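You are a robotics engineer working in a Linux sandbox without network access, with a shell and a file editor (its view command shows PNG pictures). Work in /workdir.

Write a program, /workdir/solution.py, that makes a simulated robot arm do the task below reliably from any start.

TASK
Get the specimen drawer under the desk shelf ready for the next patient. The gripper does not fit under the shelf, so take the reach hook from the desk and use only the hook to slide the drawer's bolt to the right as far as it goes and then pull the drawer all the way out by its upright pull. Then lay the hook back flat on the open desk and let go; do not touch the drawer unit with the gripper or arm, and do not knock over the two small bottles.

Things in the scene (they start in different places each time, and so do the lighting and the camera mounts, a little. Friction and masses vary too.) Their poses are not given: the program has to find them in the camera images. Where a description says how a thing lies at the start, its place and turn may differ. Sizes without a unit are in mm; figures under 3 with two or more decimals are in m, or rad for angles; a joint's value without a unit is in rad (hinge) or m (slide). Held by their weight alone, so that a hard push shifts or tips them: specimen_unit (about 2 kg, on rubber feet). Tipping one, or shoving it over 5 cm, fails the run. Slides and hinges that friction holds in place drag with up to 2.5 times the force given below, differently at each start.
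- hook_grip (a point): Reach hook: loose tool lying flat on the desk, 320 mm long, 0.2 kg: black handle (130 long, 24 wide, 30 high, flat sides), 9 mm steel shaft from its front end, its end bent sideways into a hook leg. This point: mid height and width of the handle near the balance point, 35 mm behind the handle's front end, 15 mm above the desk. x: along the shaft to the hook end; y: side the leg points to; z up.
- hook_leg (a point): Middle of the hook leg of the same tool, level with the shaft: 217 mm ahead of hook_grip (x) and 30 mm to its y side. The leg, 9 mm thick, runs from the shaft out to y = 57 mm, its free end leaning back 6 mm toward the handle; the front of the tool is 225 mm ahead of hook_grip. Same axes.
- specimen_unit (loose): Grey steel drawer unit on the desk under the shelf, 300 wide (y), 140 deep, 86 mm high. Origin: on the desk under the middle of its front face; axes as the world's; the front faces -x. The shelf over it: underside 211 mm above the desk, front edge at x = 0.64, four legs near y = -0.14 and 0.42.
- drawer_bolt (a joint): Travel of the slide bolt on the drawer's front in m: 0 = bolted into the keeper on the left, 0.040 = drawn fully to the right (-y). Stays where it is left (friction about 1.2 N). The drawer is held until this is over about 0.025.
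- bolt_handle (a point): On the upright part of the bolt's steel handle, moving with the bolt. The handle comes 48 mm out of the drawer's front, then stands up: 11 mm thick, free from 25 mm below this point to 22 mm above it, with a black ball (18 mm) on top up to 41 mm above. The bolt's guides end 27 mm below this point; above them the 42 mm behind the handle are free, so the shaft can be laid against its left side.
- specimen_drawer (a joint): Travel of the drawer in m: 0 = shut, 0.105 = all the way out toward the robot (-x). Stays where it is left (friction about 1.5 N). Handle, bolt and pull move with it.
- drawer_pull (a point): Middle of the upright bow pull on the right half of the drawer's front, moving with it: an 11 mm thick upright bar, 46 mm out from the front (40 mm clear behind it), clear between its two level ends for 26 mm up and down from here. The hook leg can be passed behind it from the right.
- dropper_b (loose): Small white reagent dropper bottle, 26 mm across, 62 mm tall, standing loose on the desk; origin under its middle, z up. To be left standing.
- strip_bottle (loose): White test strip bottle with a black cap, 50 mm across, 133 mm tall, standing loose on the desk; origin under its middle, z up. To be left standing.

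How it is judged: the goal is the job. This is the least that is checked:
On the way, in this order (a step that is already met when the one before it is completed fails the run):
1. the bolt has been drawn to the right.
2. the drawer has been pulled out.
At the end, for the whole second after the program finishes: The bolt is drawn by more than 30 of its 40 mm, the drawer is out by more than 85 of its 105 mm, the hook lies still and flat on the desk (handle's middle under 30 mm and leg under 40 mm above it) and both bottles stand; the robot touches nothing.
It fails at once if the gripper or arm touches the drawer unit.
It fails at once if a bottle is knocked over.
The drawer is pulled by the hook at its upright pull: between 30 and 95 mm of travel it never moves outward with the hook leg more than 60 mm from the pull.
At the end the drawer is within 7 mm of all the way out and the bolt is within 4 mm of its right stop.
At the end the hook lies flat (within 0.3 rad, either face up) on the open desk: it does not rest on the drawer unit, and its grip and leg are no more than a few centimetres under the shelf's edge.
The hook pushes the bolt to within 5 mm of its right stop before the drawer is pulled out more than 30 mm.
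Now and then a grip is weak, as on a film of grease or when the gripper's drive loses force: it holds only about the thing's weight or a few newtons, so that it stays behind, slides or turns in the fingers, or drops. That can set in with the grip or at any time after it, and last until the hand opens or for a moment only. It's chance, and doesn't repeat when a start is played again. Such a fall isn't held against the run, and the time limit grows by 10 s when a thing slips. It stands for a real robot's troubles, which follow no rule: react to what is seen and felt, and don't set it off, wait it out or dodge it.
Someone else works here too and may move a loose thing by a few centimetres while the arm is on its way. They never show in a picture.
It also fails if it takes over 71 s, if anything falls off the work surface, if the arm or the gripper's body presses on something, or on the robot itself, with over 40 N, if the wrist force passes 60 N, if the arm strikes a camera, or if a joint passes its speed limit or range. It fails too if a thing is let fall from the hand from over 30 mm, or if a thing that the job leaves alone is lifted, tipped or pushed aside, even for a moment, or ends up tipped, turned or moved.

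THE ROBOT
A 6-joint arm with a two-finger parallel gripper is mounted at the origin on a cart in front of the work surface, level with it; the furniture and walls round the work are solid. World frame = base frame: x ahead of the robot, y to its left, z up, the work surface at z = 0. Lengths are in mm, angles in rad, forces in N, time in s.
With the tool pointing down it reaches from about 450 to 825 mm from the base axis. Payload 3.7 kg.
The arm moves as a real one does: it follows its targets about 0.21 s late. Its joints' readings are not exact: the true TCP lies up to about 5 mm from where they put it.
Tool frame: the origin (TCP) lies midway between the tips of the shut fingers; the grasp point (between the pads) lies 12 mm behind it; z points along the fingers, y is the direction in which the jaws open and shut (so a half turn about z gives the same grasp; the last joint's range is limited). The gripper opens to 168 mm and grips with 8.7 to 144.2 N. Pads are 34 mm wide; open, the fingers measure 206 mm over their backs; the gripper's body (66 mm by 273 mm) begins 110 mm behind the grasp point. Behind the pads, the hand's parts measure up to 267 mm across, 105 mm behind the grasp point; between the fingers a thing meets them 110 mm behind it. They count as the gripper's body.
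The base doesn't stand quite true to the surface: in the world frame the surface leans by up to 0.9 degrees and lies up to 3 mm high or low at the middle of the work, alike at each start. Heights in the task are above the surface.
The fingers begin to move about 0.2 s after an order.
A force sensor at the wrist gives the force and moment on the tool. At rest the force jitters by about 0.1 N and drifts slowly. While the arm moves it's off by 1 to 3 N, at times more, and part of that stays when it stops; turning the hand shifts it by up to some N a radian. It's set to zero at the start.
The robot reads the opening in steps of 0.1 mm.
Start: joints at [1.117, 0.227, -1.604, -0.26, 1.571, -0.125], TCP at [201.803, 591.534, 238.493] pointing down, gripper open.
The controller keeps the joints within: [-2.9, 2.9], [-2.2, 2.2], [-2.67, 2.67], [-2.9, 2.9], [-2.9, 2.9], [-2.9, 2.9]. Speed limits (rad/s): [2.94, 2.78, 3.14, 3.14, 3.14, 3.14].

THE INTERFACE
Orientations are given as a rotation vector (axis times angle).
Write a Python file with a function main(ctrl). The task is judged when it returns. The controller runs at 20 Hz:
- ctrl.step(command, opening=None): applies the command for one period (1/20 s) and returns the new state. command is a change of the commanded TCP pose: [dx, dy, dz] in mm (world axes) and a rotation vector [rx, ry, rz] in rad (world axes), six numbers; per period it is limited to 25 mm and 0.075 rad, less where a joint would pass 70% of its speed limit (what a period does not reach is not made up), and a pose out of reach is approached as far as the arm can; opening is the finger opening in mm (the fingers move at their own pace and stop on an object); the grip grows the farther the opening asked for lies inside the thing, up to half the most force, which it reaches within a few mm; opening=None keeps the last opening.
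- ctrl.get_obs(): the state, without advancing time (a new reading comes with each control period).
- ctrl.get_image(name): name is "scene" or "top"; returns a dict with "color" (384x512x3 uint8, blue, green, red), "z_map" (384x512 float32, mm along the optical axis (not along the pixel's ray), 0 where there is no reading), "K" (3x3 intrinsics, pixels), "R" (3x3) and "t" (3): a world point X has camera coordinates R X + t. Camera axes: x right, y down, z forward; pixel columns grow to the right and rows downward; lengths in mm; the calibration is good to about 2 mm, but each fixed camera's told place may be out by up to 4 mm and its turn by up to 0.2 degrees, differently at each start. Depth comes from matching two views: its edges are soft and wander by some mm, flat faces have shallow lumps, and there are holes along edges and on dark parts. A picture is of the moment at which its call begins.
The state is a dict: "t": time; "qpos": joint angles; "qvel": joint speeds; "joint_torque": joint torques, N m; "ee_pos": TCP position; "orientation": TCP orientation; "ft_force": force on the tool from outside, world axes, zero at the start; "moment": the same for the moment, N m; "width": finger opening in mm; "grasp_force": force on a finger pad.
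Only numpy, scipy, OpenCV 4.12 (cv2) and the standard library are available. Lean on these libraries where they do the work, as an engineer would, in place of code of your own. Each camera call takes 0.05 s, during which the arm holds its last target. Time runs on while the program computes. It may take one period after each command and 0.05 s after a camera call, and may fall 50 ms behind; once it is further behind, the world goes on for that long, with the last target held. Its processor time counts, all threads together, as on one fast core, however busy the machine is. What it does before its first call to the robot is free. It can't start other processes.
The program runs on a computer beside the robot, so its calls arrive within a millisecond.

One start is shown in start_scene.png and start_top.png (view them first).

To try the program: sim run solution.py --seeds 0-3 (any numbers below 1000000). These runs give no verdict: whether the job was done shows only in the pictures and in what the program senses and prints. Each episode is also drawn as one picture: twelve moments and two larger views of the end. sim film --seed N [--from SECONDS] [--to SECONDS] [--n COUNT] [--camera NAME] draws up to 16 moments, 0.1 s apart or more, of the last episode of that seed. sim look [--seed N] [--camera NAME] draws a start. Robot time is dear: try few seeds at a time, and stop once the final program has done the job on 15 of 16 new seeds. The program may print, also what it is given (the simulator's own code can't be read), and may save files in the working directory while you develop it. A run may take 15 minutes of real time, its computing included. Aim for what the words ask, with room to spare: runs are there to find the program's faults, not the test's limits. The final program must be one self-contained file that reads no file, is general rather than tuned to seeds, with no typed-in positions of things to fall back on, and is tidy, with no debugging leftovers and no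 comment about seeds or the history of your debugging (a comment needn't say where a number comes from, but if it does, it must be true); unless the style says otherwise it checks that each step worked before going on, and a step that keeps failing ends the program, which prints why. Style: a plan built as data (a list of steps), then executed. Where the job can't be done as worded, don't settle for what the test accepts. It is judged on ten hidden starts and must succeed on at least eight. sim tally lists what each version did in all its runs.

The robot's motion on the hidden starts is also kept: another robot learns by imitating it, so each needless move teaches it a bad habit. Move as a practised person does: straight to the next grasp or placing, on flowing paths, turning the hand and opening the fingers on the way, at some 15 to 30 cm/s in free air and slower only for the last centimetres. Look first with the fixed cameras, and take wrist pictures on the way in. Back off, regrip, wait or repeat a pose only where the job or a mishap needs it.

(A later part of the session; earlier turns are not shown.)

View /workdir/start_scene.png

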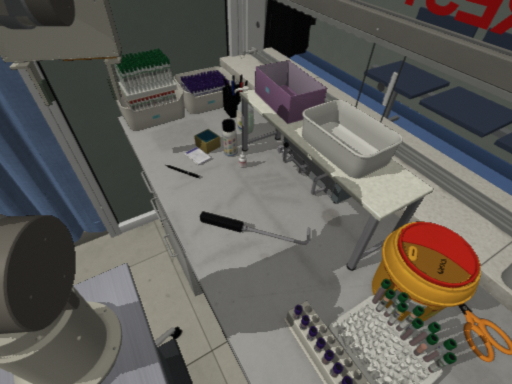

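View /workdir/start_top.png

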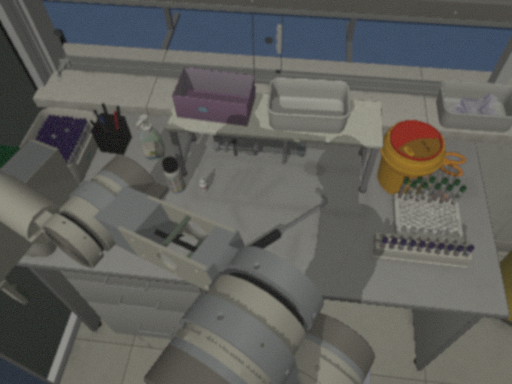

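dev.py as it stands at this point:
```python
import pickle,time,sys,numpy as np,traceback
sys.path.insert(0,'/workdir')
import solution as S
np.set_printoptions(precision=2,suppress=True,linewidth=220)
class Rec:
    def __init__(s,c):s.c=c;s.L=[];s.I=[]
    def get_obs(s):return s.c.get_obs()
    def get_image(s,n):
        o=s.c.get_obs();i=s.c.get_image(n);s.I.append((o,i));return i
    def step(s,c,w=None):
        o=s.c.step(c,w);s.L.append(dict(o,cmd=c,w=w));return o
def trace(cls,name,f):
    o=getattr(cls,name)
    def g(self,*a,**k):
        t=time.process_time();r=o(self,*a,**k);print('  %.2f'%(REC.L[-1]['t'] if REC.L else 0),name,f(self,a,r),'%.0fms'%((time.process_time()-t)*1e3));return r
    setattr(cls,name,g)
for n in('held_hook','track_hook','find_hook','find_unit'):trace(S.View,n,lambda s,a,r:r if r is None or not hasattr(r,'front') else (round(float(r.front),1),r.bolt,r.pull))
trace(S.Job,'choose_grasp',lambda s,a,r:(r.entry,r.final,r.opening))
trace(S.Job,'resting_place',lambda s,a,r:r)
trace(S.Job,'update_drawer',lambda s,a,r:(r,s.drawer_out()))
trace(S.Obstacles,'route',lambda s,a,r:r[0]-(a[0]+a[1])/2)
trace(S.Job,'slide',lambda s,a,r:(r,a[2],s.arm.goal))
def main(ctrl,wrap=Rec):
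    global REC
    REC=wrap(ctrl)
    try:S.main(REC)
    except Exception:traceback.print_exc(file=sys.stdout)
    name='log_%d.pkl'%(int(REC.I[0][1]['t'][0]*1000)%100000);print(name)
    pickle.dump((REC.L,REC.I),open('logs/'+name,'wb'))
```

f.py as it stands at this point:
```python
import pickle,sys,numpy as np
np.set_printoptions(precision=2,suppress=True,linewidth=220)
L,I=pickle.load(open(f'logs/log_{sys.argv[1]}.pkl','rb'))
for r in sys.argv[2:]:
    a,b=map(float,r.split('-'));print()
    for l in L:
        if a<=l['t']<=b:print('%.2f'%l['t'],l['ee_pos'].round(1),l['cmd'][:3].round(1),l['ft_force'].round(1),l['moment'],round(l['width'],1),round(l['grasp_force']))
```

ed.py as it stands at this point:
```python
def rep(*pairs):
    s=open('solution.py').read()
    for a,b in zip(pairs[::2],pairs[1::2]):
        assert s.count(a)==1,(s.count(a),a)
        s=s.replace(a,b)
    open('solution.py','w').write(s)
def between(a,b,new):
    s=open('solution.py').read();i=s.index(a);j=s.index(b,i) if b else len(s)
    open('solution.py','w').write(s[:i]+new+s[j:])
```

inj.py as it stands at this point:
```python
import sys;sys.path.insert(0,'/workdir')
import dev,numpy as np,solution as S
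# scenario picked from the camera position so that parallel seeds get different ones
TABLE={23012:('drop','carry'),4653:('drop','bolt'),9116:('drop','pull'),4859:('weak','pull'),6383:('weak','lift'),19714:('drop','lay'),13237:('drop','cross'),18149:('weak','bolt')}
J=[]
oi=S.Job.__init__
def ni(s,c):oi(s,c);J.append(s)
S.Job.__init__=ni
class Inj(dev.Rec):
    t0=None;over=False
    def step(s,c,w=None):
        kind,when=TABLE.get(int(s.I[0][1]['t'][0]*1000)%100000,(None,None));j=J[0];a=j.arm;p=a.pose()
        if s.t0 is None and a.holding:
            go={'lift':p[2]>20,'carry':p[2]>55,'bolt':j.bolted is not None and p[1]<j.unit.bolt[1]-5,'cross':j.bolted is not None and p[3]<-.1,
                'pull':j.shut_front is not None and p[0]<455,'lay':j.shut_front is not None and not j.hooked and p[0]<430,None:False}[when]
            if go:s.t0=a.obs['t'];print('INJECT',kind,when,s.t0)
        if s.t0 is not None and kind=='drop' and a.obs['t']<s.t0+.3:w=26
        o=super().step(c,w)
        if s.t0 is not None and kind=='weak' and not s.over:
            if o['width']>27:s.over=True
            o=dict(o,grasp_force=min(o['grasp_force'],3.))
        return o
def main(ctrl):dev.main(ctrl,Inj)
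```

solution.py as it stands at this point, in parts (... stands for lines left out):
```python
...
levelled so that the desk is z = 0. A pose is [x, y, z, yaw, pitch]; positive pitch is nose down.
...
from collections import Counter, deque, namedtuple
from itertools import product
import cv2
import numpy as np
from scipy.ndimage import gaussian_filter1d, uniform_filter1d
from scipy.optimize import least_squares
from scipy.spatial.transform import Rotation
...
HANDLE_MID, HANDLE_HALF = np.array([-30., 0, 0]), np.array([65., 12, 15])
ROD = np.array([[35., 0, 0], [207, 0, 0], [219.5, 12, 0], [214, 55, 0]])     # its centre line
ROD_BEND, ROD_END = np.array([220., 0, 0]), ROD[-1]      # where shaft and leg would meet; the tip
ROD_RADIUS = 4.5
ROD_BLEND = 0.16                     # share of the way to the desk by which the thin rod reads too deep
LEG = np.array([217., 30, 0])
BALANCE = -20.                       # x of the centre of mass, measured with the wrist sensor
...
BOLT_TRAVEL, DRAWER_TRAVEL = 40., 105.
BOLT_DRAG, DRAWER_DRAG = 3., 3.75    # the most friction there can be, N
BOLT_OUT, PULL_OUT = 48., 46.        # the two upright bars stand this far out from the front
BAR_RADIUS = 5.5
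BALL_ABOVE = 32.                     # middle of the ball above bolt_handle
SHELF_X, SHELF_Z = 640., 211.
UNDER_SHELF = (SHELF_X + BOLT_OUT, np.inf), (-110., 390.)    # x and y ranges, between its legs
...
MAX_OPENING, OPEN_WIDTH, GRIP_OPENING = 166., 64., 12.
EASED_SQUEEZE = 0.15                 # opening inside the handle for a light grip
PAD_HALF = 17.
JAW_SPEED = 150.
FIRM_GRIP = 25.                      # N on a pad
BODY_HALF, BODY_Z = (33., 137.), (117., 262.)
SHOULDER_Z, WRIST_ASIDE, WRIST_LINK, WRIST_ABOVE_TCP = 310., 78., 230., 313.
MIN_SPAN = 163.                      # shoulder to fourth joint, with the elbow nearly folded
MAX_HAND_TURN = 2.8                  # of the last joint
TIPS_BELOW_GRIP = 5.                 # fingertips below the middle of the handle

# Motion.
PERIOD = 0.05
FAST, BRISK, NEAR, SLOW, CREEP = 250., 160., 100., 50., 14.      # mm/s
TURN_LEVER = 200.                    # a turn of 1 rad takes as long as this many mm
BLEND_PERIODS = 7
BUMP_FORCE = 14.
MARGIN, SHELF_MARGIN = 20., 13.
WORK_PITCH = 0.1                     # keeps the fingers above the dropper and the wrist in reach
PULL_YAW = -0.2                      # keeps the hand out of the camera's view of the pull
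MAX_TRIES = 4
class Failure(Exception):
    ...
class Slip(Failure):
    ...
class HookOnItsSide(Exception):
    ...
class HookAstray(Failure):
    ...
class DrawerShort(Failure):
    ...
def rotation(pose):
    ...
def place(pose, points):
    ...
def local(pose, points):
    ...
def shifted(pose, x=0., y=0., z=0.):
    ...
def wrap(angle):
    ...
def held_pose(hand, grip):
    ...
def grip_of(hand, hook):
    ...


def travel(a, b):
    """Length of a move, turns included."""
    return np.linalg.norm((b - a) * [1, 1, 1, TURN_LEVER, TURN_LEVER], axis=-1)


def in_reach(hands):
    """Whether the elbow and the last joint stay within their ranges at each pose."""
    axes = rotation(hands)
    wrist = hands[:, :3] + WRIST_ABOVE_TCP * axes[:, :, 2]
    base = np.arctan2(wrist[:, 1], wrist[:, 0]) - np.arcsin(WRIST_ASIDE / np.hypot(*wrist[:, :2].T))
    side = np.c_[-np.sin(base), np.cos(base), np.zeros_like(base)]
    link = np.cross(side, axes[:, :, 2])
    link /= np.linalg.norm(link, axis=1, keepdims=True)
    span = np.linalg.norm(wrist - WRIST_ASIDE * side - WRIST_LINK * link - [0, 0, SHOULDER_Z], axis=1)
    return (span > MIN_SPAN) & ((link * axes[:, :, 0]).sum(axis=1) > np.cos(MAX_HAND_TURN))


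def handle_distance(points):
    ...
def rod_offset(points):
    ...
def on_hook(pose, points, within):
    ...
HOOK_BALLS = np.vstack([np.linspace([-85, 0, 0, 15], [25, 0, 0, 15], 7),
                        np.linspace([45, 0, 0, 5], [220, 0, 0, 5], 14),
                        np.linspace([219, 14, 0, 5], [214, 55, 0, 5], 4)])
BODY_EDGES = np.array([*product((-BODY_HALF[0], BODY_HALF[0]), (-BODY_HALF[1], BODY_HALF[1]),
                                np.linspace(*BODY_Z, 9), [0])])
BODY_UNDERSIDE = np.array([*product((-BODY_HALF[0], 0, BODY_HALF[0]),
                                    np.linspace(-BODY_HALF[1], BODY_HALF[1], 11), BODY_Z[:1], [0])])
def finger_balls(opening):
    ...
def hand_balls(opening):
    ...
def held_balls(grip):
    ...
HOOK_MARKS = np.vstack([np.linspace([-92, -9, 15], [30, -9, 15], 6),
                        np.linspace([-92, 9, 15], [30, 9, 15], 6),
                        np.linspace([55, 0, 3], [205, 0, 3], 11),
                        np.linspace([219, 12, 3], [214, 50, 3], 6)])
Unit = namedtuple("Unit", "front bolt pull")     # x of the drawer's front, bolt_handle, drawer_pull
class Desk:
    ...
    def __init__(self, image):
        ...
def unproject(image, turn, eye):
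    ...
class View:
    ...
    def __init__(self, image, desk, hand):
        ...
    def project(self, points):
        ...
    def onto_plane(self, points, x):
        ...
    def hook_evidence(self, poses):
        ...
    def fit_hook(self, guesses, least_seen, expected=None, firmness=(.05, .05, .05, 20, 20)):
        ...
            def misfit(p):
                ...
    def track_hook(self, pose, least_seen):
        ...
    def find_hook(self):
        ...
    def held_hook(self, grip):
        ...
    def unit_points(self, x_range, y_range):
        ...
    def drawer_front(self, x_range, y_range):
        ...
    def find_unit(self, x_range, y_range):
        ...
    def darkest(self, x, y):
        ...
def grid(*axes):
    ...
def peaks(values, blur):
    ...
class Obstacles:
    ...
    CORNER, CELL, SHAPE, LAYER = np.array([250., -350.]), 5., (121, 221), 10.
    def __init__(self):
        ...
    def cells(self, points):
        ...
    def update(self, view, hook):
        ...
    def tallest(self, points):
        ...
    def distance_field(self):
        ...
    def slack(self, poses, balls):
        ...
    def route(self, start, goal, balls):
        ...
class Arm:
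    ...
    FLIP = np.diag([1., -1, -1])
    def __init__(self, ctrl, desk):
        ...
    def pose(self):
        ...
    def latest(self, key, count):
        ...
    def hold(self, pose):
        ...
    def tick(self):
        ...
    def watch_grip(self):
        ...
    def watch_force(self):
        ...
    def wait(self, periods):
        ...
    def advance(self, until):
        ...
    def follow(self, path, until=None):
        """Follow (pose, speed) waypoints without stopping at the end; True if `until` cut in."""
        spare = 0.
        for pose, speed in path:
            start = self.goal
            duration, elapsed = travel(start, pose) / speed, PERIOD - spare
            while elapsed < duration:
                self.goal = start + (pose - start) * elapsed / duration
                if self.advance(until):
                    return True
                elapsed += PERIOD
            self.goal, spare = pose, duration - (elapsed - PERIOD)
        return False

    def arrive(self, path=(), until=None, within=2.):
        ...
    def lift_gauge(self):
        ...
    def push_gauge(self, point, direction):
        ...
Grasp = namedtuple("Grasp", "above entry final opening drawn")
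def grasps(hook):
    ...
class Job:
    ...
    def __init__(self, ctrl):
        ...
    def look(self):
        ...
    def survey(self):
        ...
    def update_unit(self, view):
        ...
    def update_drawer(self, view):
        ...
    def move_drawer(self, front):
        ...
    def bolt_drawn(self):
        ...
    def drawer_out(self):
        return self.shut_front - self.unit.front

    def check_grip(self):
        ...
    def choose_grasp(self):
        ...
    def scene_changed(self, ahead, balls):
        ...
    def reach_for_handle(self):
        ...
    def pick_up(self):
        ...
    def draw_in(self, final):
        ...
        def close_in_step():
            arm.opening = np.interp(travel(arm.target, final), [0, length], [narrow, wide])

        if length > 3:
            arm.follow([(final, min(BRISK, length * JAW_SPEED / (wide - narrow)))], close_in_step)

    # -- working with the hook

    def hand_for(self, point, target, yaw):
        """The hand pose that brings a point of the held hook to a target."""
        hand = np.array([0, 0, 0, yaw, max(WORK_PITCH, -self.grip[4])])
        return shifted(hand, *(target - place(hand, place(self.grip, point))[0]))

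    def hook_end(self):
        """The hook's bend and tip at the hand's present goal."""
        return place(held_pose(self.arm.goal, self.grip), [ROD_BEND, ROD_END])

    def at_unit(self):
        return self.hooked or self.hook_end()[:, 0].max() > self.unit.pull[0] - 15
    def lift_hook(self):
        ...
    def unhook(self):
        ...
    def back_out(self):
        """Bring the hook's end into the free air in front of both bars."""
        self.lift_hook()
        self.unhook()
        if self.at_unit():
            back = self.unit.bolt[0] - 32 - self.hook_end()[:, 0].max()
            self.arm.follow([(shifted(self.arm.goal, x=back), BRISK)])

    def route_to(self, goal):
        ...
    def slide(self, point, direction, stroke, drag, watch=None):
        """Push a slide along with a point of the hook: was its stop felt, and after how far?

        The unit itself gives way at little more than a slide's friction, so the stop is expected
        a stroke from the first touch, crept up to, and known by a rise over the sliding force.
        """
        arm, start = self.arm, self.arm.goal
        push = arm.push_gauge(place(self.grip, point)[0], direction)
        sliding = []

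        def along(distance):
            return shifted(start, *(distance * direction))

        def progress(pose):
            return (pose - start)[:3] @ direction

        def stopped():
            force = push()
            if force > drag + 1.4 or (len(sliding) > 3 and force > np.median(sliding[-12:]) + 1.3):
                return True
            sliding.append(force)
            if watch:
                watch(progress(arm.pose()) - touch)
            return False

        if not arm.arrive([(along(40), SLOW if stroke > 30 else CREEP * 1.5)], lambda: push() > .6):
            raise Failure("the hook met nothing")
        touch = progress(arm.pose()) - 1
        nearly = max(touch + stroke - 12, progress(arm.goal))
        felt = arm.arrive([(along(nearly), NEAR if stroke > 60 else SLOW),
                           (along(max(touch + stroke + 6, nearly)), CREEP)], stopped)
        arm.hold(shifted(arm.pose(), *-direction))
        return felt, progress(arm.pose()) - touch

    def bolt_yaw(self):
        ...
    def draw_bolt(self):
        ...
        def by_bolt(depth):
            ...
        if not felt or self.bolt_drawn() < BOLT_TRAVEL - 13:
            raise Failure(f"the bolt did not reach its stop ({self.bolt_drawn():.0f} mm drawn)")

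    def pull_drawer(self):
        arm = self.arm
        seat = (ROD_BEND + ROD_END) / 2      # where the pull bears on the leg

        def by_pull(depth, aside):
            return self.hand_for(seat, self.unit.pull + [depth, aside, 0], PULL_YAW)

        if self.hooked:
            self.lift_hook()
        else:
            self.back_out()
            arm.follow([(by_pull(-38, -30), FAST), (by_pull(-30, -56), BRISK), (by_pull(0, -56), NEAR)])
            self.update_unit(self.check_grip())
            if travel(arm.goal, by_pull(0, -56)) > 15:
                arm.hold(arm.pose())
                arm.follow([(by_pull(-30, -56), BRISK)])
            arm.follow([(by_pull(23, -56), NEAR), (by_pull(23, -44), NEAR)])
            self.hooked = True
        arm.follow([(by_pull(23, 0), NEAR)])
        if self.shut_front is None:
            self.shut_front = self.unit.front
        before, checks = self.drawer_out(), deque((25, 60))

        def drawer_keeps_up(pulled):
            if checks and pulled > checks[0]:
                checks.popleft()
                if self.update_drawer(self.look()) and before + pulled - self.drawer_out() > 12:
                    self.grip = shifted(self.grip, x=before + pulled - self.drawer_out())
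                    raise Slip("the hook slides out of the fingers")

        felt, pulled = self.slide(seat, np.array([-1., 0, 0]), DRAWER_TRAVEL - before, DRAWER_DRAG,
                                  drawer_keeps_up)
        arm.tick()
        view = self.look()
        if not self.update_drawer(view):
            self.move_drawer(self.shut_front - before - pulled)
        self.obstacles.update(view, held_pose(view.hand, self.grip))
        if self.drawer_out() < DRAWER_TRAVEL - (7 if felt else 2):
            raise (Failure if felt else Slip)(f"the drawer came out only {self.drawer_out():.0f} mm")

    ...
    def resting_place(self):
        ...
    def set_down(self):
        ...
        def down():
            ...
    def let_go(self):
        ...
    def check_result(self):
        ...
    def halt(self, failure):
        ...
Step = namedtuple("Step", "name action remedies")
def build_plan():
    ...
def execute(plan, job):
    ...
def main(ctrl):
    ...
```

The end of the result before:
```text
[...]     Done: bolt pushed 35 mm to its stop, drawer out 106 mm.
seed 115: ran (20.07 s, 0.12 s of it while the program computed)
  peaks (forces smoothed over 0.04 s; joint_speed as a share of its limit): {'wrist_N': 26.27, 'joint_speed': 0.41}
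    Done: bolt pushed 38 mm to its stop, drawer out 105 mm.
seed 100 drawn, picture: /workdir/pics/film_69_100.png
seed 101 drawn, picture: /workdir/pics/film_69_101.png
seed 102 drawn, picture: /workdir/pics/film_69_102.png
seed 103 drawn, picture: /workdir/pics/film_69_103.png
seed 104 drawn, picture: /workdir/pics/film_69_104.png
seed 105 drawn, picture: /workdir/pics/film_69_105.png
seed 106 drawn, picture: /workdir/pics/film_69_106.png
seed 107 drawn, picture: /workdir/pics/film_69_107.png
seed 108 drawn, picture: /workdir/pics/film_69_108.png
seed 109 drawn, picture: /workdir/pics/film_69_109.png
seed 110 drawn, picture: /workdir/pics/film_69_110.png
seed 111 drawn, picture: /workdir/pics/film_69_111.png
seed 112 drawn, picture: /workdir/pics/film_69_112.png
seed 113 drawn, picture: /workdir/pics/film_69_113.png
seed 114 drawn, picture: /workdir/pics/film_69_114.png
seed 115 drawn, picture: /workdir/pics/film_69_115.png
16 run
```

```bash
cd /workdir; rm logs/*; sim run dev.py --seeds 106,111 | grep -v "route\|track_hook\|printed" | cut -c1-170
```

```text
seed 106: ran (18.78 s, 0.08 s of it while the program computed)
  peaks (forces smoothed over 0.04 s; joint_speed as a share of its limit): {'wrist_N': 21.31, 'joint_speed': 0.42}
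      0.00 find_hook [453.81   2.04  15.13   1.61   0.  ] 56ms
      0.00 find_unit (769.7, array([721.71, 254.62,  69.72]), array([723.71,  91.89,  50.3 ])) 8ms
      0.00 choose_grasp (array([454.65, -17.95,  10.  ,   1.61,   0.  ]), array([454.65, -17.95,  10.  ,   1.61,   0.  ]), 64.0) 56ms
      5.13 find_unit None 4ms
      7.03 held_hook [19.95  5.26  2.92  0.    0.01] 20ms
      7.03 find_unit (768.6, array([720.65, 253.75,  70.07]), array([722.65,  90.71,  52.69])) 8ms
      9.28 slide ((True, np.float64(39.91386686443465)), np.float64(40.0), array([506.82, 219.9 ,  92.41,   0.  ,   0.1 ])) 85ms
      9.33 find_unit (768.9, array([720.91, 215.22,  71.3 ]), array([722.91,  92.36,  52.43])) 8ms
      10.78 held_hook [17.25  1.76  4.38  0.   -0.01] 12ms
      10.78 find_unit (769.7, array([721.73, 216.17,  69.1 ]), array([723.73,  90.07,  44.87])) 8ms
      12.68 update_drawer (True, np.float32(25.666687)) 4ms
      13.13 update_drawer (True, np.float32(63.043457)) 4ms
      14.38 slide ((True, np.float64(105.39466912021766)), np.float32(105.0), array([393.62, 107.96,  61.24,  -0.2 ,   0.1 ])) 165ms
      14.43 update_drawer (True, np.float32(105.39905)) 0ms
      14.83 resting_place [384.62 114.79  10.85  -0.56   0.01] 18ms
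      17.43 update_drawer (True, np.float32(105.39746)) 4ms
    Done: bolt pushed 38 mm to its stop, drawer out 105 mm.
    log_7242.pkl
seed 111: ran (18.33 s, 0.08 s of it while the program computed)
  peaks (forces smoothed over 0.04 s; joint_speed as a share of its limit): {'wrist_N': 15.54, 'joint_speed': 0.4}
      0.00 find_hook [535.41  87.62  14.88   1.26   0.  ] 51ms
      0.00 find_unit (761.3, array([713.32, 202.18,  68.95]), array([715.32,  45.27,  46.16])) 8ms
      0.00 choose_grasp (array([486.44,  82.48,  10.  ,   1.26,   0.  ]), array([486.44,  82.48,  10.  ,   1.26,   0.  ]), np.float64(136.0)) 60ms
      5.53 find_unit None 4ms
      6.63 held_hook [17.43  1.    3.4   0.   -0.01] 20ms
      6.63 find_unit (760.7, array([712.7 , 201.16,  69.91]), array([714.7 ,  43.49,  48.32])) 4ms
      8.73 slide ((True, np.float64(36.28766997645158)), np.float64(40.0), array([500.9 , 172.53,  87.3 ,   0.  ,   0.1 ])) 81ms
      8.78 find_unit (760.4, array([712.44, 165.61,  69.86]), array([714.44,  43.32,  51.63])) 8ms
      10.23 held_hook [11.99 -0.72  4.24  0.   -0.02] 16ms
      10.23 find_unit (760.9, array([712.93, 165.98,  68.42]), array([714.93,  44.11,  51.35])) 8ms
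      12.23 update_drawer (True, np.float32(25.663574)) 4ms
      12.68 update_drawer (True, np.float32(64.12427)) 4ms
      13.93 slide ((True, np.float64(105.39363217393537)), np.float32(105.0), array([385.48,  63.42,  66.7 ,  -0.2 ,   0.1 ])) 175ms
      13.98 update_drawer (True, np.float32(105.52557)) 0ms
      14.38 resting_place [391.48  70.21  10.96  -0.56   0.02] 23ms
      16.98 update_drawer (True, np.float32(106.1897)) 4ms
    Done: bolt pushed 35 mm to its stop, drawer out 106 mm.
    log_27121.pkl
seed 106 drawn, picture: /workdir/pics/film_71_106.png
seed 111 drawn, picture: /workdir/pics/film_71_111.png
2 run
```

```bash
cd /workdir; python3 f.py 7242 11.0-12.4; python3 f.py 27121 10.5-11.9
```

View /workdir/pics/film_69_106.png

```text

11.03 [469.   53.5  75.5] [ 5.4  0.1 -1.3] [-0.7 -1.2 -1.1] [-0.2  -0.27  0.03] 23.8 72
11.08 [473.6  52.7  75.1] [ 5.3  0.1 -1.6] [-0.  -1.3 -0.5] [-0.16 -0.32  0.01] 23.8 72
11.13 [478.4  52.2  74.3] [ 5.2  0.2 -1.9] [ 0.1 -0.1 -0.4] [-0.14 -0.36  0.01] 23.8 72
11.18 [483.2  51.9  73. ] [ 4.5  0.9 -1.9] [ 0.5  0.2 -1. ] [-0.11 -0.35  0.02] 23.8 72
11.23 [488.   51.6  71.4] [ 3.2  1.6 -1.6] [ 1.5 -0.1 -1.2] [-0.16 -0.38  0.01] 23.8 72
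11.28 [492.8  51.5  69.5] [ 2.5  2.5 -1.2] [ 2.4 -0.4 -1.7] [-0.17 -0.44  0.02] 23.8 72
11.33 [497.1  51.9  67.6] [ 1.9  3.2 -0.9] [ 1.4 -1.5 -1.8] [-0.21 -0.46  0.01] 23.8 72
11.38 [500.7  52.8  65.7] [ 1.2  3.9 -0.6] [ 1.2 -1.1 -2.1] [-0.2  -0.46  0.01] 23.8 72
11.43 [503.7  54.5  64.1] [ 0.6  4.6 -0.2] [ 0.9 -0.9 -2.2] [-0.21 -0.47  0.02] 23.8 72
11.48 [506.1  56.8  62.9] [0.  5.3 0.1] [ 1.6 -1.  -2.1] [-0.25 -0.44  0.03] 23.8 72
11.53 [508.1  60.1  62.2] [0.  5.3 0.1] [ 1.4 -1.4 -1.6] [-0.22 -0.46  0.03] 23.8 72
11.58 [509.6  64.1  62. ] [0.  5.3 0.1] [ 1.2 -0.9 -2.2] [-0.2  -0.44  0.02] 23.8 72
11.63 [510.6  68.6  62. ] [0.  5.  0.1] [ 0.7 -0.1 -2. ] [-0.17 -0.41  0.02] 23.8 72
11.68 [511.3  73.5  62.3] [-0.4  4.9  0.1] [ 0.9 -0.2 -1.1] [-0.14 -0.4   0.01] 23.8 72
11.73 [511.8  78.5  62.6] [-0.7  4.1  0.1] [ 0.6 -0.4 -1.7] [-0.13 -0.39  0.02] 23.8 72
11.78 [512.   83.5  62.8] [-1.1  3.4  0.1] [ 1.  -0.2 -1.8] [-0.09 -0.4   0.01] 23.8 72
11.83 [511.9  88.3  62.8] [-1.4  2.7  0.1] [ 1.  -0.2 -0.8] [-0.07 -0.41  0.  ] 23.8 72
11.88 [511.4  92.7  62.7] [-1.8  2.   0. ] [ 0.8  0.4 -1.6] [-0.06 -0.41  0.  ] 23.8 72
11.93 [510.8  96.5  62.8] [-2.1  1.3  0. ] [ 1.   0.2 -1.4] [-0.03 -0.41  0.01] 23.8 72
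11.98 [510.1  99.7  62.8] [-2.5  0.6  0. ] [ 1.2  0.6 -1.1] [-0.03 -0.46 -0.  ] 23.8 72
12.03 [508.6 102.2  62.5] [-2.5 -0.   0. ] [ 0.5  0.2 -1.9] [-0.02 -0.44 -0.  ] 23.8 72
12.08 [506.4 104.   62.2] [-2.5 -0.   0. ] [ 0.5  0.2 -2. ] [-0.04 -0.41  0.01] 23.8 72
12.13 [504.1 105.2  62.1] [-2.5 -0.   0. ] [ 0.6 -0.1 -1.6] [-0.06 -0.37  0.  ] 23.8 72
12.18 [501.9 105.8  62.3] [-2.5 -0.   0. ] [ 0.6  0.3 -1.6] [-0.08 -0.37  0.01] 23.8 72
12.23 [499.6 106.2  62.5] [-2.5 -0.   0. ] [ 0.9 -0.3 -1.1] [-0.1  -0.37  0.02] 23.8 72
12.28 [497.5 106.3  62.8] [-2.5 -0.   0. ] [ 2.5 -0.8 -1.5] [-0.19 -0.88  0.01] 23.8 72
12.33 [495.3 106.4  63.1] [-2.9 -0.   0. ] [ 2.6 -0.7 -1.6] [-0.13 -0.91  0.02] 23.8 72
12.38 [492.8 106.4  63.1] [-3.2 -0.   0. ] [ 2.8 -0.3 -1.9] [-0.15 -0.89  0.01] 23.8 72

10.53 [468.5   7.4  70. ] [ 5.6  0.2 -0.3] [-0.8 -0.1 -2. ] [-0.13 -0.32 -0.01] 23.8 72
10.58 [473.5   6.7  69.9] [ 5.4  0.3 -0.3] [ 0.1 -0.4 -1.7] [-0.15 -0.35 -0.  ] 23.8 72
10.63 [478.6   6.2  69.6] [ 4.7  1.  -0.3] [-0.6 -0.4 -1.7] [-0.16 -0.37  0.  ] 23.8 72
10.68 [483.8   6.1  69.2] [ 3.4  1.7 -0.3] [ 0.5 -0.7 -2.1] [-0.16 -0.39 -0.01] 23.8 72
10.73 [488.8   6.3  68.7] [ 2.7  2.6 -0.2] [ 0.7 -1.5 -2.7] [-0.15 -0.44  0.  ] 23.8 72
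10.78 [493.3   7.   68.1] [ 2.   3.2 -0.1] [ 0.1 -1.3 -2.6] [-0.19 -0.48 -0.  ] 23.8 72
10.83 [497.2   8.1  67.6] [ 1.3  3.9 -0.1] [ 0.6 -1.4 -2. ] [-0.22 -0.48  0.  ] 23.8 72
10.88 [500.4  10.1  67.1] [0.6 4.6 0. ] [ 0.7 -1.3 -2.1] [-0.2  -0.48  0.01] 23.8 72
10.93 [503.   12.7  66.9] [0.  5.2 0.1] [-0.3 -1.7 -2.8] [-0.2  -0.48  0.  ] 23.8 72
10.98 [505.   16.   66.9] [0.  5.2 0.1] [ 0.3 -1.2 -3.5] [-0.2  -0.48  0.01] 23.8 72
11.03 [506.5  19.9  67.1] [0.  5.2 0.1] [-0.4 -1.6 -3. ] [-0.18 -0.45  0.01] 23.8 72
11.08 [507.4  24.4  67.3] [0.  5.  0.1] [ 0.1 -0.9 -2.4] [-0.15 -0.43 -0.01] 23.8 72
11.13 [508.   29.1  67.6] [-0.4  4.9  0.1] [ 0.  -0.2 -2.6] [-0.13 -0.41 -0.  ] 23.8 72
11.18 [508.5  34.1  67.9] [-0.7  4.1  0.1] [-0.3 -1.  -1.8] [-0.11 -0.41 -0.  ] 23.8 72
11.23 [508.6  39.   68. ] [-1.1  3.4  0.1] [ 0.1 -0.7 -1.8] [-0.08 -0.42 -0.01] 23.8 72
11.28 [508.5  43.8  68.1] [-1.4  2.7  0. ] [ 0.1 -0.5 -2.2] [-0.07 -0.43 -0.01] 23.8 72
11.33 [508.1  48.1  68.1] [-1.8  2.   0. ] [-0.2  0.  -1.8] [-0.03 -0.41 -0.01] 23.8 72
11.38 [507.5  51.9  68. ] [-2.1  1.3  0. ] [ 0.1  0.  -1.9] [-0.03 -0.48 -0.01] 23.8 72
11.43 [506.2  55.1  67.7] [-2.5  0.6  0. ] [ 0.3  0.2 -2.5] [-0.01 -0.44 -0.02] 23.8 72
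11.48 [504.5  57.7  67.4] [-2.5 -0.   0. ] [ 0.8  0.2 -2.3] [-0.01 -0.43 -0.01] 23.8 72
11.53 [502.6  59.5  67.4] [-2.5 -0.   0. ] [ 0.2  0.  -2.8] [-0.01 -0.41 -0.01] 23.8 72
11.58 [500.5  60.7  67.5] [-2.5 -0.   0. ] [ 0.2 -0.3 -2.5] [-0.04 -0.4  -0.02] 23.8 72
11.63 [498.4  61.3  67.7] [-2.5 -0.   0. ] [ 0.1 -0.5 -1.5] [-0.07 -0.38 -0.  ] 23.8 72
11.68 [496.1  61.6  67.9] [-2.5 -0.   0. ] [-0.1 -0.3 -2.1] [-0.08 -0.39 -0.01] 23.8 72
11.73 [493.8  61.8  68.1] [-2.5 -0.   0. ] [-0.  -1.  -2.3] [-0.1  -0.39 -0.02] 23.8 72
11.78 [491.5  61.9  68.2] [-2.5 -0.   0. ] [-0.5 -0.7 -2. ] [-0.11 -0.39 -0.01] 23.8 72
11.83 [489.2  62.   68.4] [-2.5 -0.   0. ] [ 1.6 -1.4 -2.2] [-0.2  -0.86 -0.02] 23.8 72
11.88 [486.9  62.1  68.5] [-2.9 -0.   0. ] [ 2.7 -1.5 -2.6] [-0.26 -1.   -0.08] 23.8 72
```

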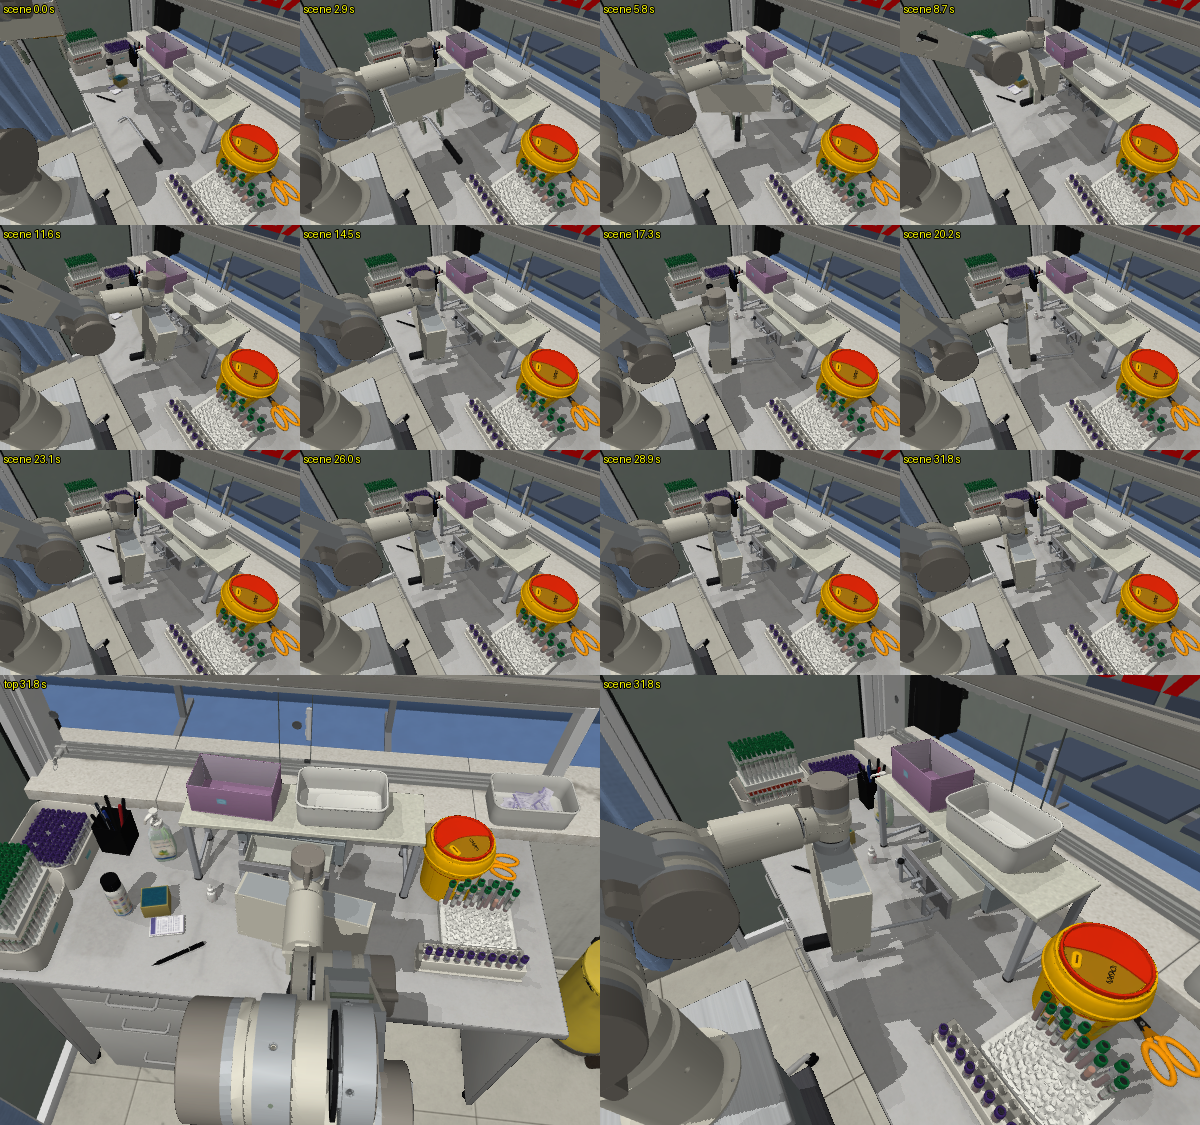

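```bash
cd /workdir; python3 - <<'E'
from ed import *
between('    def hand_for','    def hook_end','''    def hand_for(self, point, target, yaw, pitch=WORK_PITCH):
        """The hand pose that brings a point of the held hook to a target. Close to the base,
        the hand is tilted further, which moves the wrist out to where the arm can take it."""
        hands = grid([0], [0], [0], [yaw], max(pitch, -self.grip[4]) + np.arange(0, .3, .04))
        hands[:, :3] = target - place(hands, place(self.grip, point))[:, 0]
        return hands[np.argmax(in_reach(hands))]

''')
rep('''            back = self.unit.bolt[0] - 32 - self.hook_end()[:, 0].max()
            self.arm.follow([(shifted(self.arm.goal, x=back), BRISK)])
''','''            here, ends = self.arm.goal, self.hook_end()
            bend = ends[0] + [self.unit.bolt[0] - 32 - ends[:, 0].max(), 0, 0]
            self.arm.follow([(self.hand_for(ROD_BEND, bend, here[3], here[4]), BRISK)])
''','def in_reach(hands):','def in_reach(hands, least_span=MIN_SPAN + 8):','(span > MIN_SPAN) &','(span > least_span) &',
'MIN_SPAN = 163.                      # shoulder to fourth joint, with the elbow nearly folded','MIN_SPAN = 155.                      # shoulder to fourth joint, with the elbow folded',
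'''        spare = 0.
''','''        if path and not in_reach(np.array([pose for pose, _ in path]), MIN_SPAN).all():
            raise Failure("the move leads out of the arm's reach")
        spare = 0.
''','''        sliding = []

''','''        approach, sliding = deque(maxlen=3), []

''','''        def stopped():
''','''        def touched():
            approach.append((push(), progress(arm.pose())))
            return push() > drag + 1.4 or (len(approach) == 3 and min(approach)[0] > .6)

        def stopped():
''',"CREEP * 1.5)], lambda: push() > .6):","CREEP * 1.5)], touched):",
"touch = progress(arm.pose()) - 1\n","touch = approach[0][1] - 1\n","touch + stroke + 6,","touch + stroke + 12,",
'''        def by_pull(depth, aside):
            return self.hand_for(seat, self.unit.pull + [depth, aside, 0], PULL_YAW)

        if self.hooked:
            self.lift_hook()
        else:
            self.back_out()
            arm.follow([(by_pull(-38, -30), FAST), (by_pull(-30, -56), BRISK), (by_pull(0, -56), NEAR)])
''','''        def by_pull(depth, aside):
            return self.hand_for(seat, self.unit.pull + [depth, aside, 0], PULL_YAW, pitch)

        # One tilt serves for the whole pull, so that the wrist's moment shows only the drawer's drag.
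        farthest = self.unit.pull - [DRAWER_TRAVEL + 5 - self.drawer_out(), 0, 0]
        pitch = self.hand_for(seat, farthest, PULL_YAW)[4]
        self.lift_hook()
        if not self.hooked:
            if self.hook_end()[:, 1].max() < self.unit.pull[1] - 15:
                way_in = self.route_to(by_pull(-30, -56))
            else:
                self.back_out()
                way_in = [(by_pull(-38, -30), FAST), (by_pull(-30, -56), BRISK)]
            arm.follow(way_in + [(by_pull(0, -56), NEAR)])
''','''        return self.shut_front - self.unit.front
''','''        return 0. if self.shut_front is None else self.shut_front - self.unit.front
''','''(7 if felt else 2):
            raise (Failure if felt else Slip)(f"the drawer came out only {self.drawer_out():.0f} mm")
''','''(7 if felt else 4):
            raise (Failure if felt else Slip)(f"the drawer came out only {self.drawer_out():.0f} mm")
        arm.firm = arm.firm and felt         # at the stop, something else must have given way
''')
rep('''        pitch = self.hand_for(seat, farthest, PULL_YAW)[4]
''','''        nearest = self.unit.pull - [0 if self.hooked else 38, 56, 0]
        pitch = max(self.hand_for(seat, target, PULL_YAW)[4] for target in (fully_out, nearest))
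''','farthest = self.unit.pull','fully_out = self.unit.pull')
s=open('solution.py').read().replace('''nearest = self.unit.pull - [0 if''','''staging = self.unit.pull - [0 if''').replace('(fully_out, nearest)','(fully_out, staging)');open('solution.py','w').write(s)
s=open('inj.py').read()
s=s.replace(s[s.index('TABLE='):s.index('J=[]')],"TABLE={7242:('weak','late'),4653:('weak','late'),27121:('weak','bolt'),13237:('drop','cross')}\n").replace("'lay':","'late':j.shut_front is not None and j.hooked and p[0]+j.grip[0]+220<j.shut_front-46+10-96,'lay':")
open('inj.py','w').write(s)
E
rm logs/*; sim run inj.py --seeds 106,1,111,8,10 | grep -v "route\|track_hook\|printed\|find_unit" | cut -c1-170
```

```text
seed 106: ran (27.57 s, 0.07 s of it while the program computed)
  peaks (forces smoothed over 0.04 s; joint_speed as a share of its limit): {'wrist_N': 22.06, 'joint_speed': 0.42}
      0.00 find_hook [453.81   2.04  15.13   1.61   0.  ] 42ms
      0.00 choose_grasp (array([454.65, -17.95,  10.  ,   1.61,   0.  ]), array([454.65, -17.95,  10.  ,   1.61,   0.  ]), 64.0) 48ms
      7.03 held_hook [18.32  2.38  1.96  0.   -0.03] 16ms
      9.47 slide ((True, np.float64(39.81829890653054)), np.float64(40.0), array([508.31, 218.4 ,  86.1 ,   0.  ,   0.1 ])) 92ms
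      10.97 held_hook [18.01  3.38  2.63  0.   -0.03] 16ms
      12.88 update_drawer (True, np.float32(26.820557)) 4ms
      13.32 update_drawer (True, np.float32(63.736755)) 4ms
    INJECT weak late 14.025
    Trying again to pull the drawer out: the grip gave way.
      14.93 held_hook [15.35  2.82  2.6   0.   -0.03] 11ms
      14.93 resting_place [382.97  94.35  12.88  -0.32   0.03] 12ms
      17.38 update_drawer (True, np.float32(103.07239)) 0ms
      17.38 choose_grasp (array([390.81,  95.43,  10.  ,  -0.31,   0.  ]), array([390.81,  95.43,  10.  ,  -0.31,   0.  ]), 64.0) 46ms
      19.93 held_hook [ 9.51  2.38  5.85  0.   -0.01] 16ms
      22.98 slide ((False, np.float64(12.497704459220301)), np.float32(1.9276123), array([388.64, 106.94,  63.13,  -0.2 ,   0.1 ])) 94ms
      23.02 update_drawer (True, np.float32(115.522156)) 0ms
      23.73 held_hook [ 8.69  3.35  4.41  0.   -0.  ] 17ms
      23.73 resting_place [394.64  73.55  10.61  -0.56   0.  ] 21ms
      26.23 update_drawer (True, np.float32(114.821045)) 0ms
    Done: bolt pushed 39 mm to its stop, drawer out 115 mm.
    log_7242.pkl
seed 1: ran (25.21 s, 0.11 s of it while the program computed)
  peaks (forces smoothed over 0.04 s; joint_speed as a share of its limit): {'wrist_N': 26.13, 'joint_speed': 0.42}
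      0.00 find_hook [494.61 101.49  15.39   1.08   0.01] 96ms
      0.00 choose_grasp (array([485.22,  83.84,  10.  ,   1.08,   0.  ]), array([485.22,  83.84,  10.  ,   1.08,   0.  ]), 64.0) 48ms
      6.11 held_hook [19.35  0.36  3.97  0.   -0.01] 12ms
      8.31 slide ((True, np.float64(38.56396355873028)), np.float64(40.0), array([496.93, 159.34,  87.58,   0.  ,   0.1 ])) 89ms
      9.81 held_hook [15.48 -0.11  3.92  0.   -0.02] 12ms
      11.76 update_drawer (True, np.float32(24.081787)) 0ms
      12.21 update_drawer (True, np.float32(61.572754)) 0ms
    INJECT weak late 12.9583
    Trying again to pull the drawer out: the grip gave way.
      13.86 held_hook [16.27  0.73  5.04  0.   -0.  ] 16ms
      13.86 resting_place [404.79  15.1   10.02  -0.68   0.  ] 9ms
      16.46 update_drawer (True, np.float32(101.63794)) 0ms
      16.46 choose_grasp (array([404.44,  17.92,  10.  ,  -0.67,   0.  ]), array([404.44,  17.92,  10.  ,  -0.67,   0.  ]), 64.0) 48ms
      18.91 held_hook [17.75  0.57  6.23  0.   -0.01] 16ms
      21.01 slide ((True, np.float64(3.652515161055021)), np.float32(3.3620605), array([381.26,  48.14,  66.66,  -0.2 ,   0.14])) 55ms
      21.06 update_drawer (True, np.float32(105.74866)) 3ms
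      21.46 resting_place [402.26  14.61   8.89  -0.68   0.01] 24ms
      23.86 update_drawer (True, np.float32(105.90564)) 0ms
    Done: bolt pushed 37 mm to its stop, drawer out 106 mm.
    log_4653.pkl
seed 111: ran (25.47 s, 0.07 s of it while the program computed)
  peaks (forces smoothed over 0.04 s; joint_speed as a share of its limit): {'wrist_N': 18.69, 'joint_speed': 0.4}
      0.00 find_hook [535.41  87.62  14.88   1.26   0.  ] 49ms
      0.00 choose_grasp (array([486.44,  82.48,  10.  ,   1.26,   0.  ]), array([486.44,  82.48,  10.  ,   1.26,   0.  ]), np.float64(136.0)) 57ms
      6.58 held_hook [18.93 -1.19  5.44  0.   -0.02] 12ms
    INJECT weak bolt 8.525
    Trying again to draw the bolt: the grip gave way.
      8.78 held_hook [10.09  0.43  4.08  0.   -0.02] 12ms
      9.12 resting_place [391.96 179.26  11.09   0.24   0.02] 10ms
      11.68 choose_grasp (array([390.81, 179.33,  10.  ,   0.24,   0.  ]), array([390.81, 179.33,  10.  ,   0.24,   0.  ]), 64.0) 47ms
      14.28 held_hook [19.27 -0.64  3.09  0.   -0.01] 16ms
      16.07 slide ((True, np.float64(8.874504753534723)), np.float64(10.53801758797033), array([499.1 , 172.87,  88.59,   0.  ,   0.1 ])) 73ms
      17.57 held_hook [15.58 -0.18  4.71  0.   -0.02] 16ms
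      19.52 update_drawer (True, np.float32(26.989197)) 0ms
      19.98 update_drawer (True, np.float32(63.56067)) 0ms
      21.18 slide ((True, np.float64(104.9276776564626)), np.float32(105.0), array([384.57,  66.05,  67.17,  -0.2 ,   0.1 ])) 160ms
      21.23 update_drawer (True, np.float32(105.57849)) 4ms
      21.62 resting_place [390.57  72.84  10.54  -0.56   0.02] 32ms
      24.12 update_drawer (True, np.float32(106.27002)) 0ms
    Done: bolt pushed 37 mm to its stop, drawer out 106 mm.
    log_27121.pkl
seed 8: ran (23.19 s, 0.09 s of it while the program computed)
  peaks (forces smoothed over 0.04 s; joint_speed as a share of its limit): {'wrist_N': 22.38, 'joint_speed': 0.46}; upsets: ['reach_hook was moved 16 mm at 2.7 s']
      0.00 find_hook [520.85  58.49  14.73   1.97   0.01] 83ms
      0.00 choose_grasp (array([487.3 ,  22.45,  10.  ,   1.97,   0.  ]), array([487.3 ,  22.45,  10.  ,   1.97,   0.  ]), np.float64(136.0)) 52ms
      3.04 choose_grasp (array([486.21,  33.46,  10.  ,   1.97,   0.  ]), array([486.21,  33.46,  10.  ,   1.97,   0.  ]), np.float64(156.0)) 57ms
      7.64 held_hook [16.57 -1.08  3.84  0.   -0.01] 12ms
      10.14 slide ((True, np.float64(41.827451279401714)), np.float64(40.0), array([509.16, 152.19,  87.51,   0.  ,   0.1 ])) 87ms
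    INJECT drop cross 11.2917
      11.64 held_hook None 40ms
    Trying again to pull the drawer out: the grip gave way.
      11.79 held_hook None 52ms
      11.79 resting_place [404.08   7.54  11.39  -0.68   0.01] 8ms
    Trying again to lay the hook down: the hook left the fingers.
      12.64 choose_grasp (array([449.37,   4.  ,  10.  ,  -0.16,   0.  ]), array([449.37,   4.  ,  10.  ,  -0.16,   0.  ]), 64.0) 56ms
      15.19 held_hook [14.71  0.15  4.01  0.   -0.01] 15ms
      17.19 update_drawer (True, np.float32(26.127625)) 5ms
      17.64 update_drawer (True, np.float32(64.5741)) 0ms
      18.79 slide ((True, np.float64(104.26955178466505)), np.float32(105.0), array([393.66,  42.13,  70.25,  -0.2 ,   0.1 ])) 165ms
      18.84 update_drawer (True, np.float32(104.25055)) 4ms
      19.24 resting_place [399.66 -11.07  11.21  -0.68   0.01] 26ms
      21.84 update_drawer (True, np.float32(103.8949)) 4ms
    Done: bolt pushed 40 mm to its stop, drawer out 104 mm.
    log_13237.pkl
seed 10: ran (20.05 s, 0.1 s of it while the program computed)
  peaks (forces smoothed over 0.04 s; joint_speed as a share of its limit): {'wrist_N': 20.77, 'joint_speed': 0.41}
      0.00 find_hook [531.11 -89.27  14.38   1.96   0.  ] 59ms
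      0.00 choose_grasp (array([494.92, -93.12,  13.4 ,   1.96,   0.2 ]), array([494.92, -93.12,  13.4 ,   1.96,   0.2 ]), np.float64(116.0)) 72ms
      8.15 held_hook [-26.57   2.15  -2.48   0.    -0.23] 16ms
      10.80 slide ((True, np.float64(40.59769959501989)), np.float64(40.0), array([543.35, 166.87,  66.05,   0.  ,   0.23])) 91ms
      12.35 held_hook [-20.77   2.92  -3.32   0.    -0.21] 12ms
      14.15 update_drawer (True, np.float32(24.19983)) 4ms
      14.60 update_drawer (True, np.float32(63.913635)) 4ms
      15.85 slide ((True, np.float64(105.37100319892147)), np.float32(105.0), array([422.81,  49.64,  53.48,  -0.2 ,   0.23])) 159ms
      15.90 update_drawer (True, np.float32(105.77985)) 3ms
      16.30 resting_place [413.81  -3.56  14.    -0.44   0.21] 22ms
      18.70 update_drawer (True, np.float32(106.118164)) 4ms
    Done: bolt pushed 41 mm to its stop, drawer out 106 mm.
    log_11379.pkl
seed 1 drawn, picture: /workdir/pics/film_76_1.png
seed 8 drawn, picture: /workdir/pics/film_76_8.png
seed 10 drawn, picture: /workdir/pics/film_76_10.png
seed 106 drawn, picture: /workdir/pics/film_76_106.png
seed 111 drawn, picture: /workdir/pics/film_76_111.png
5 run
```

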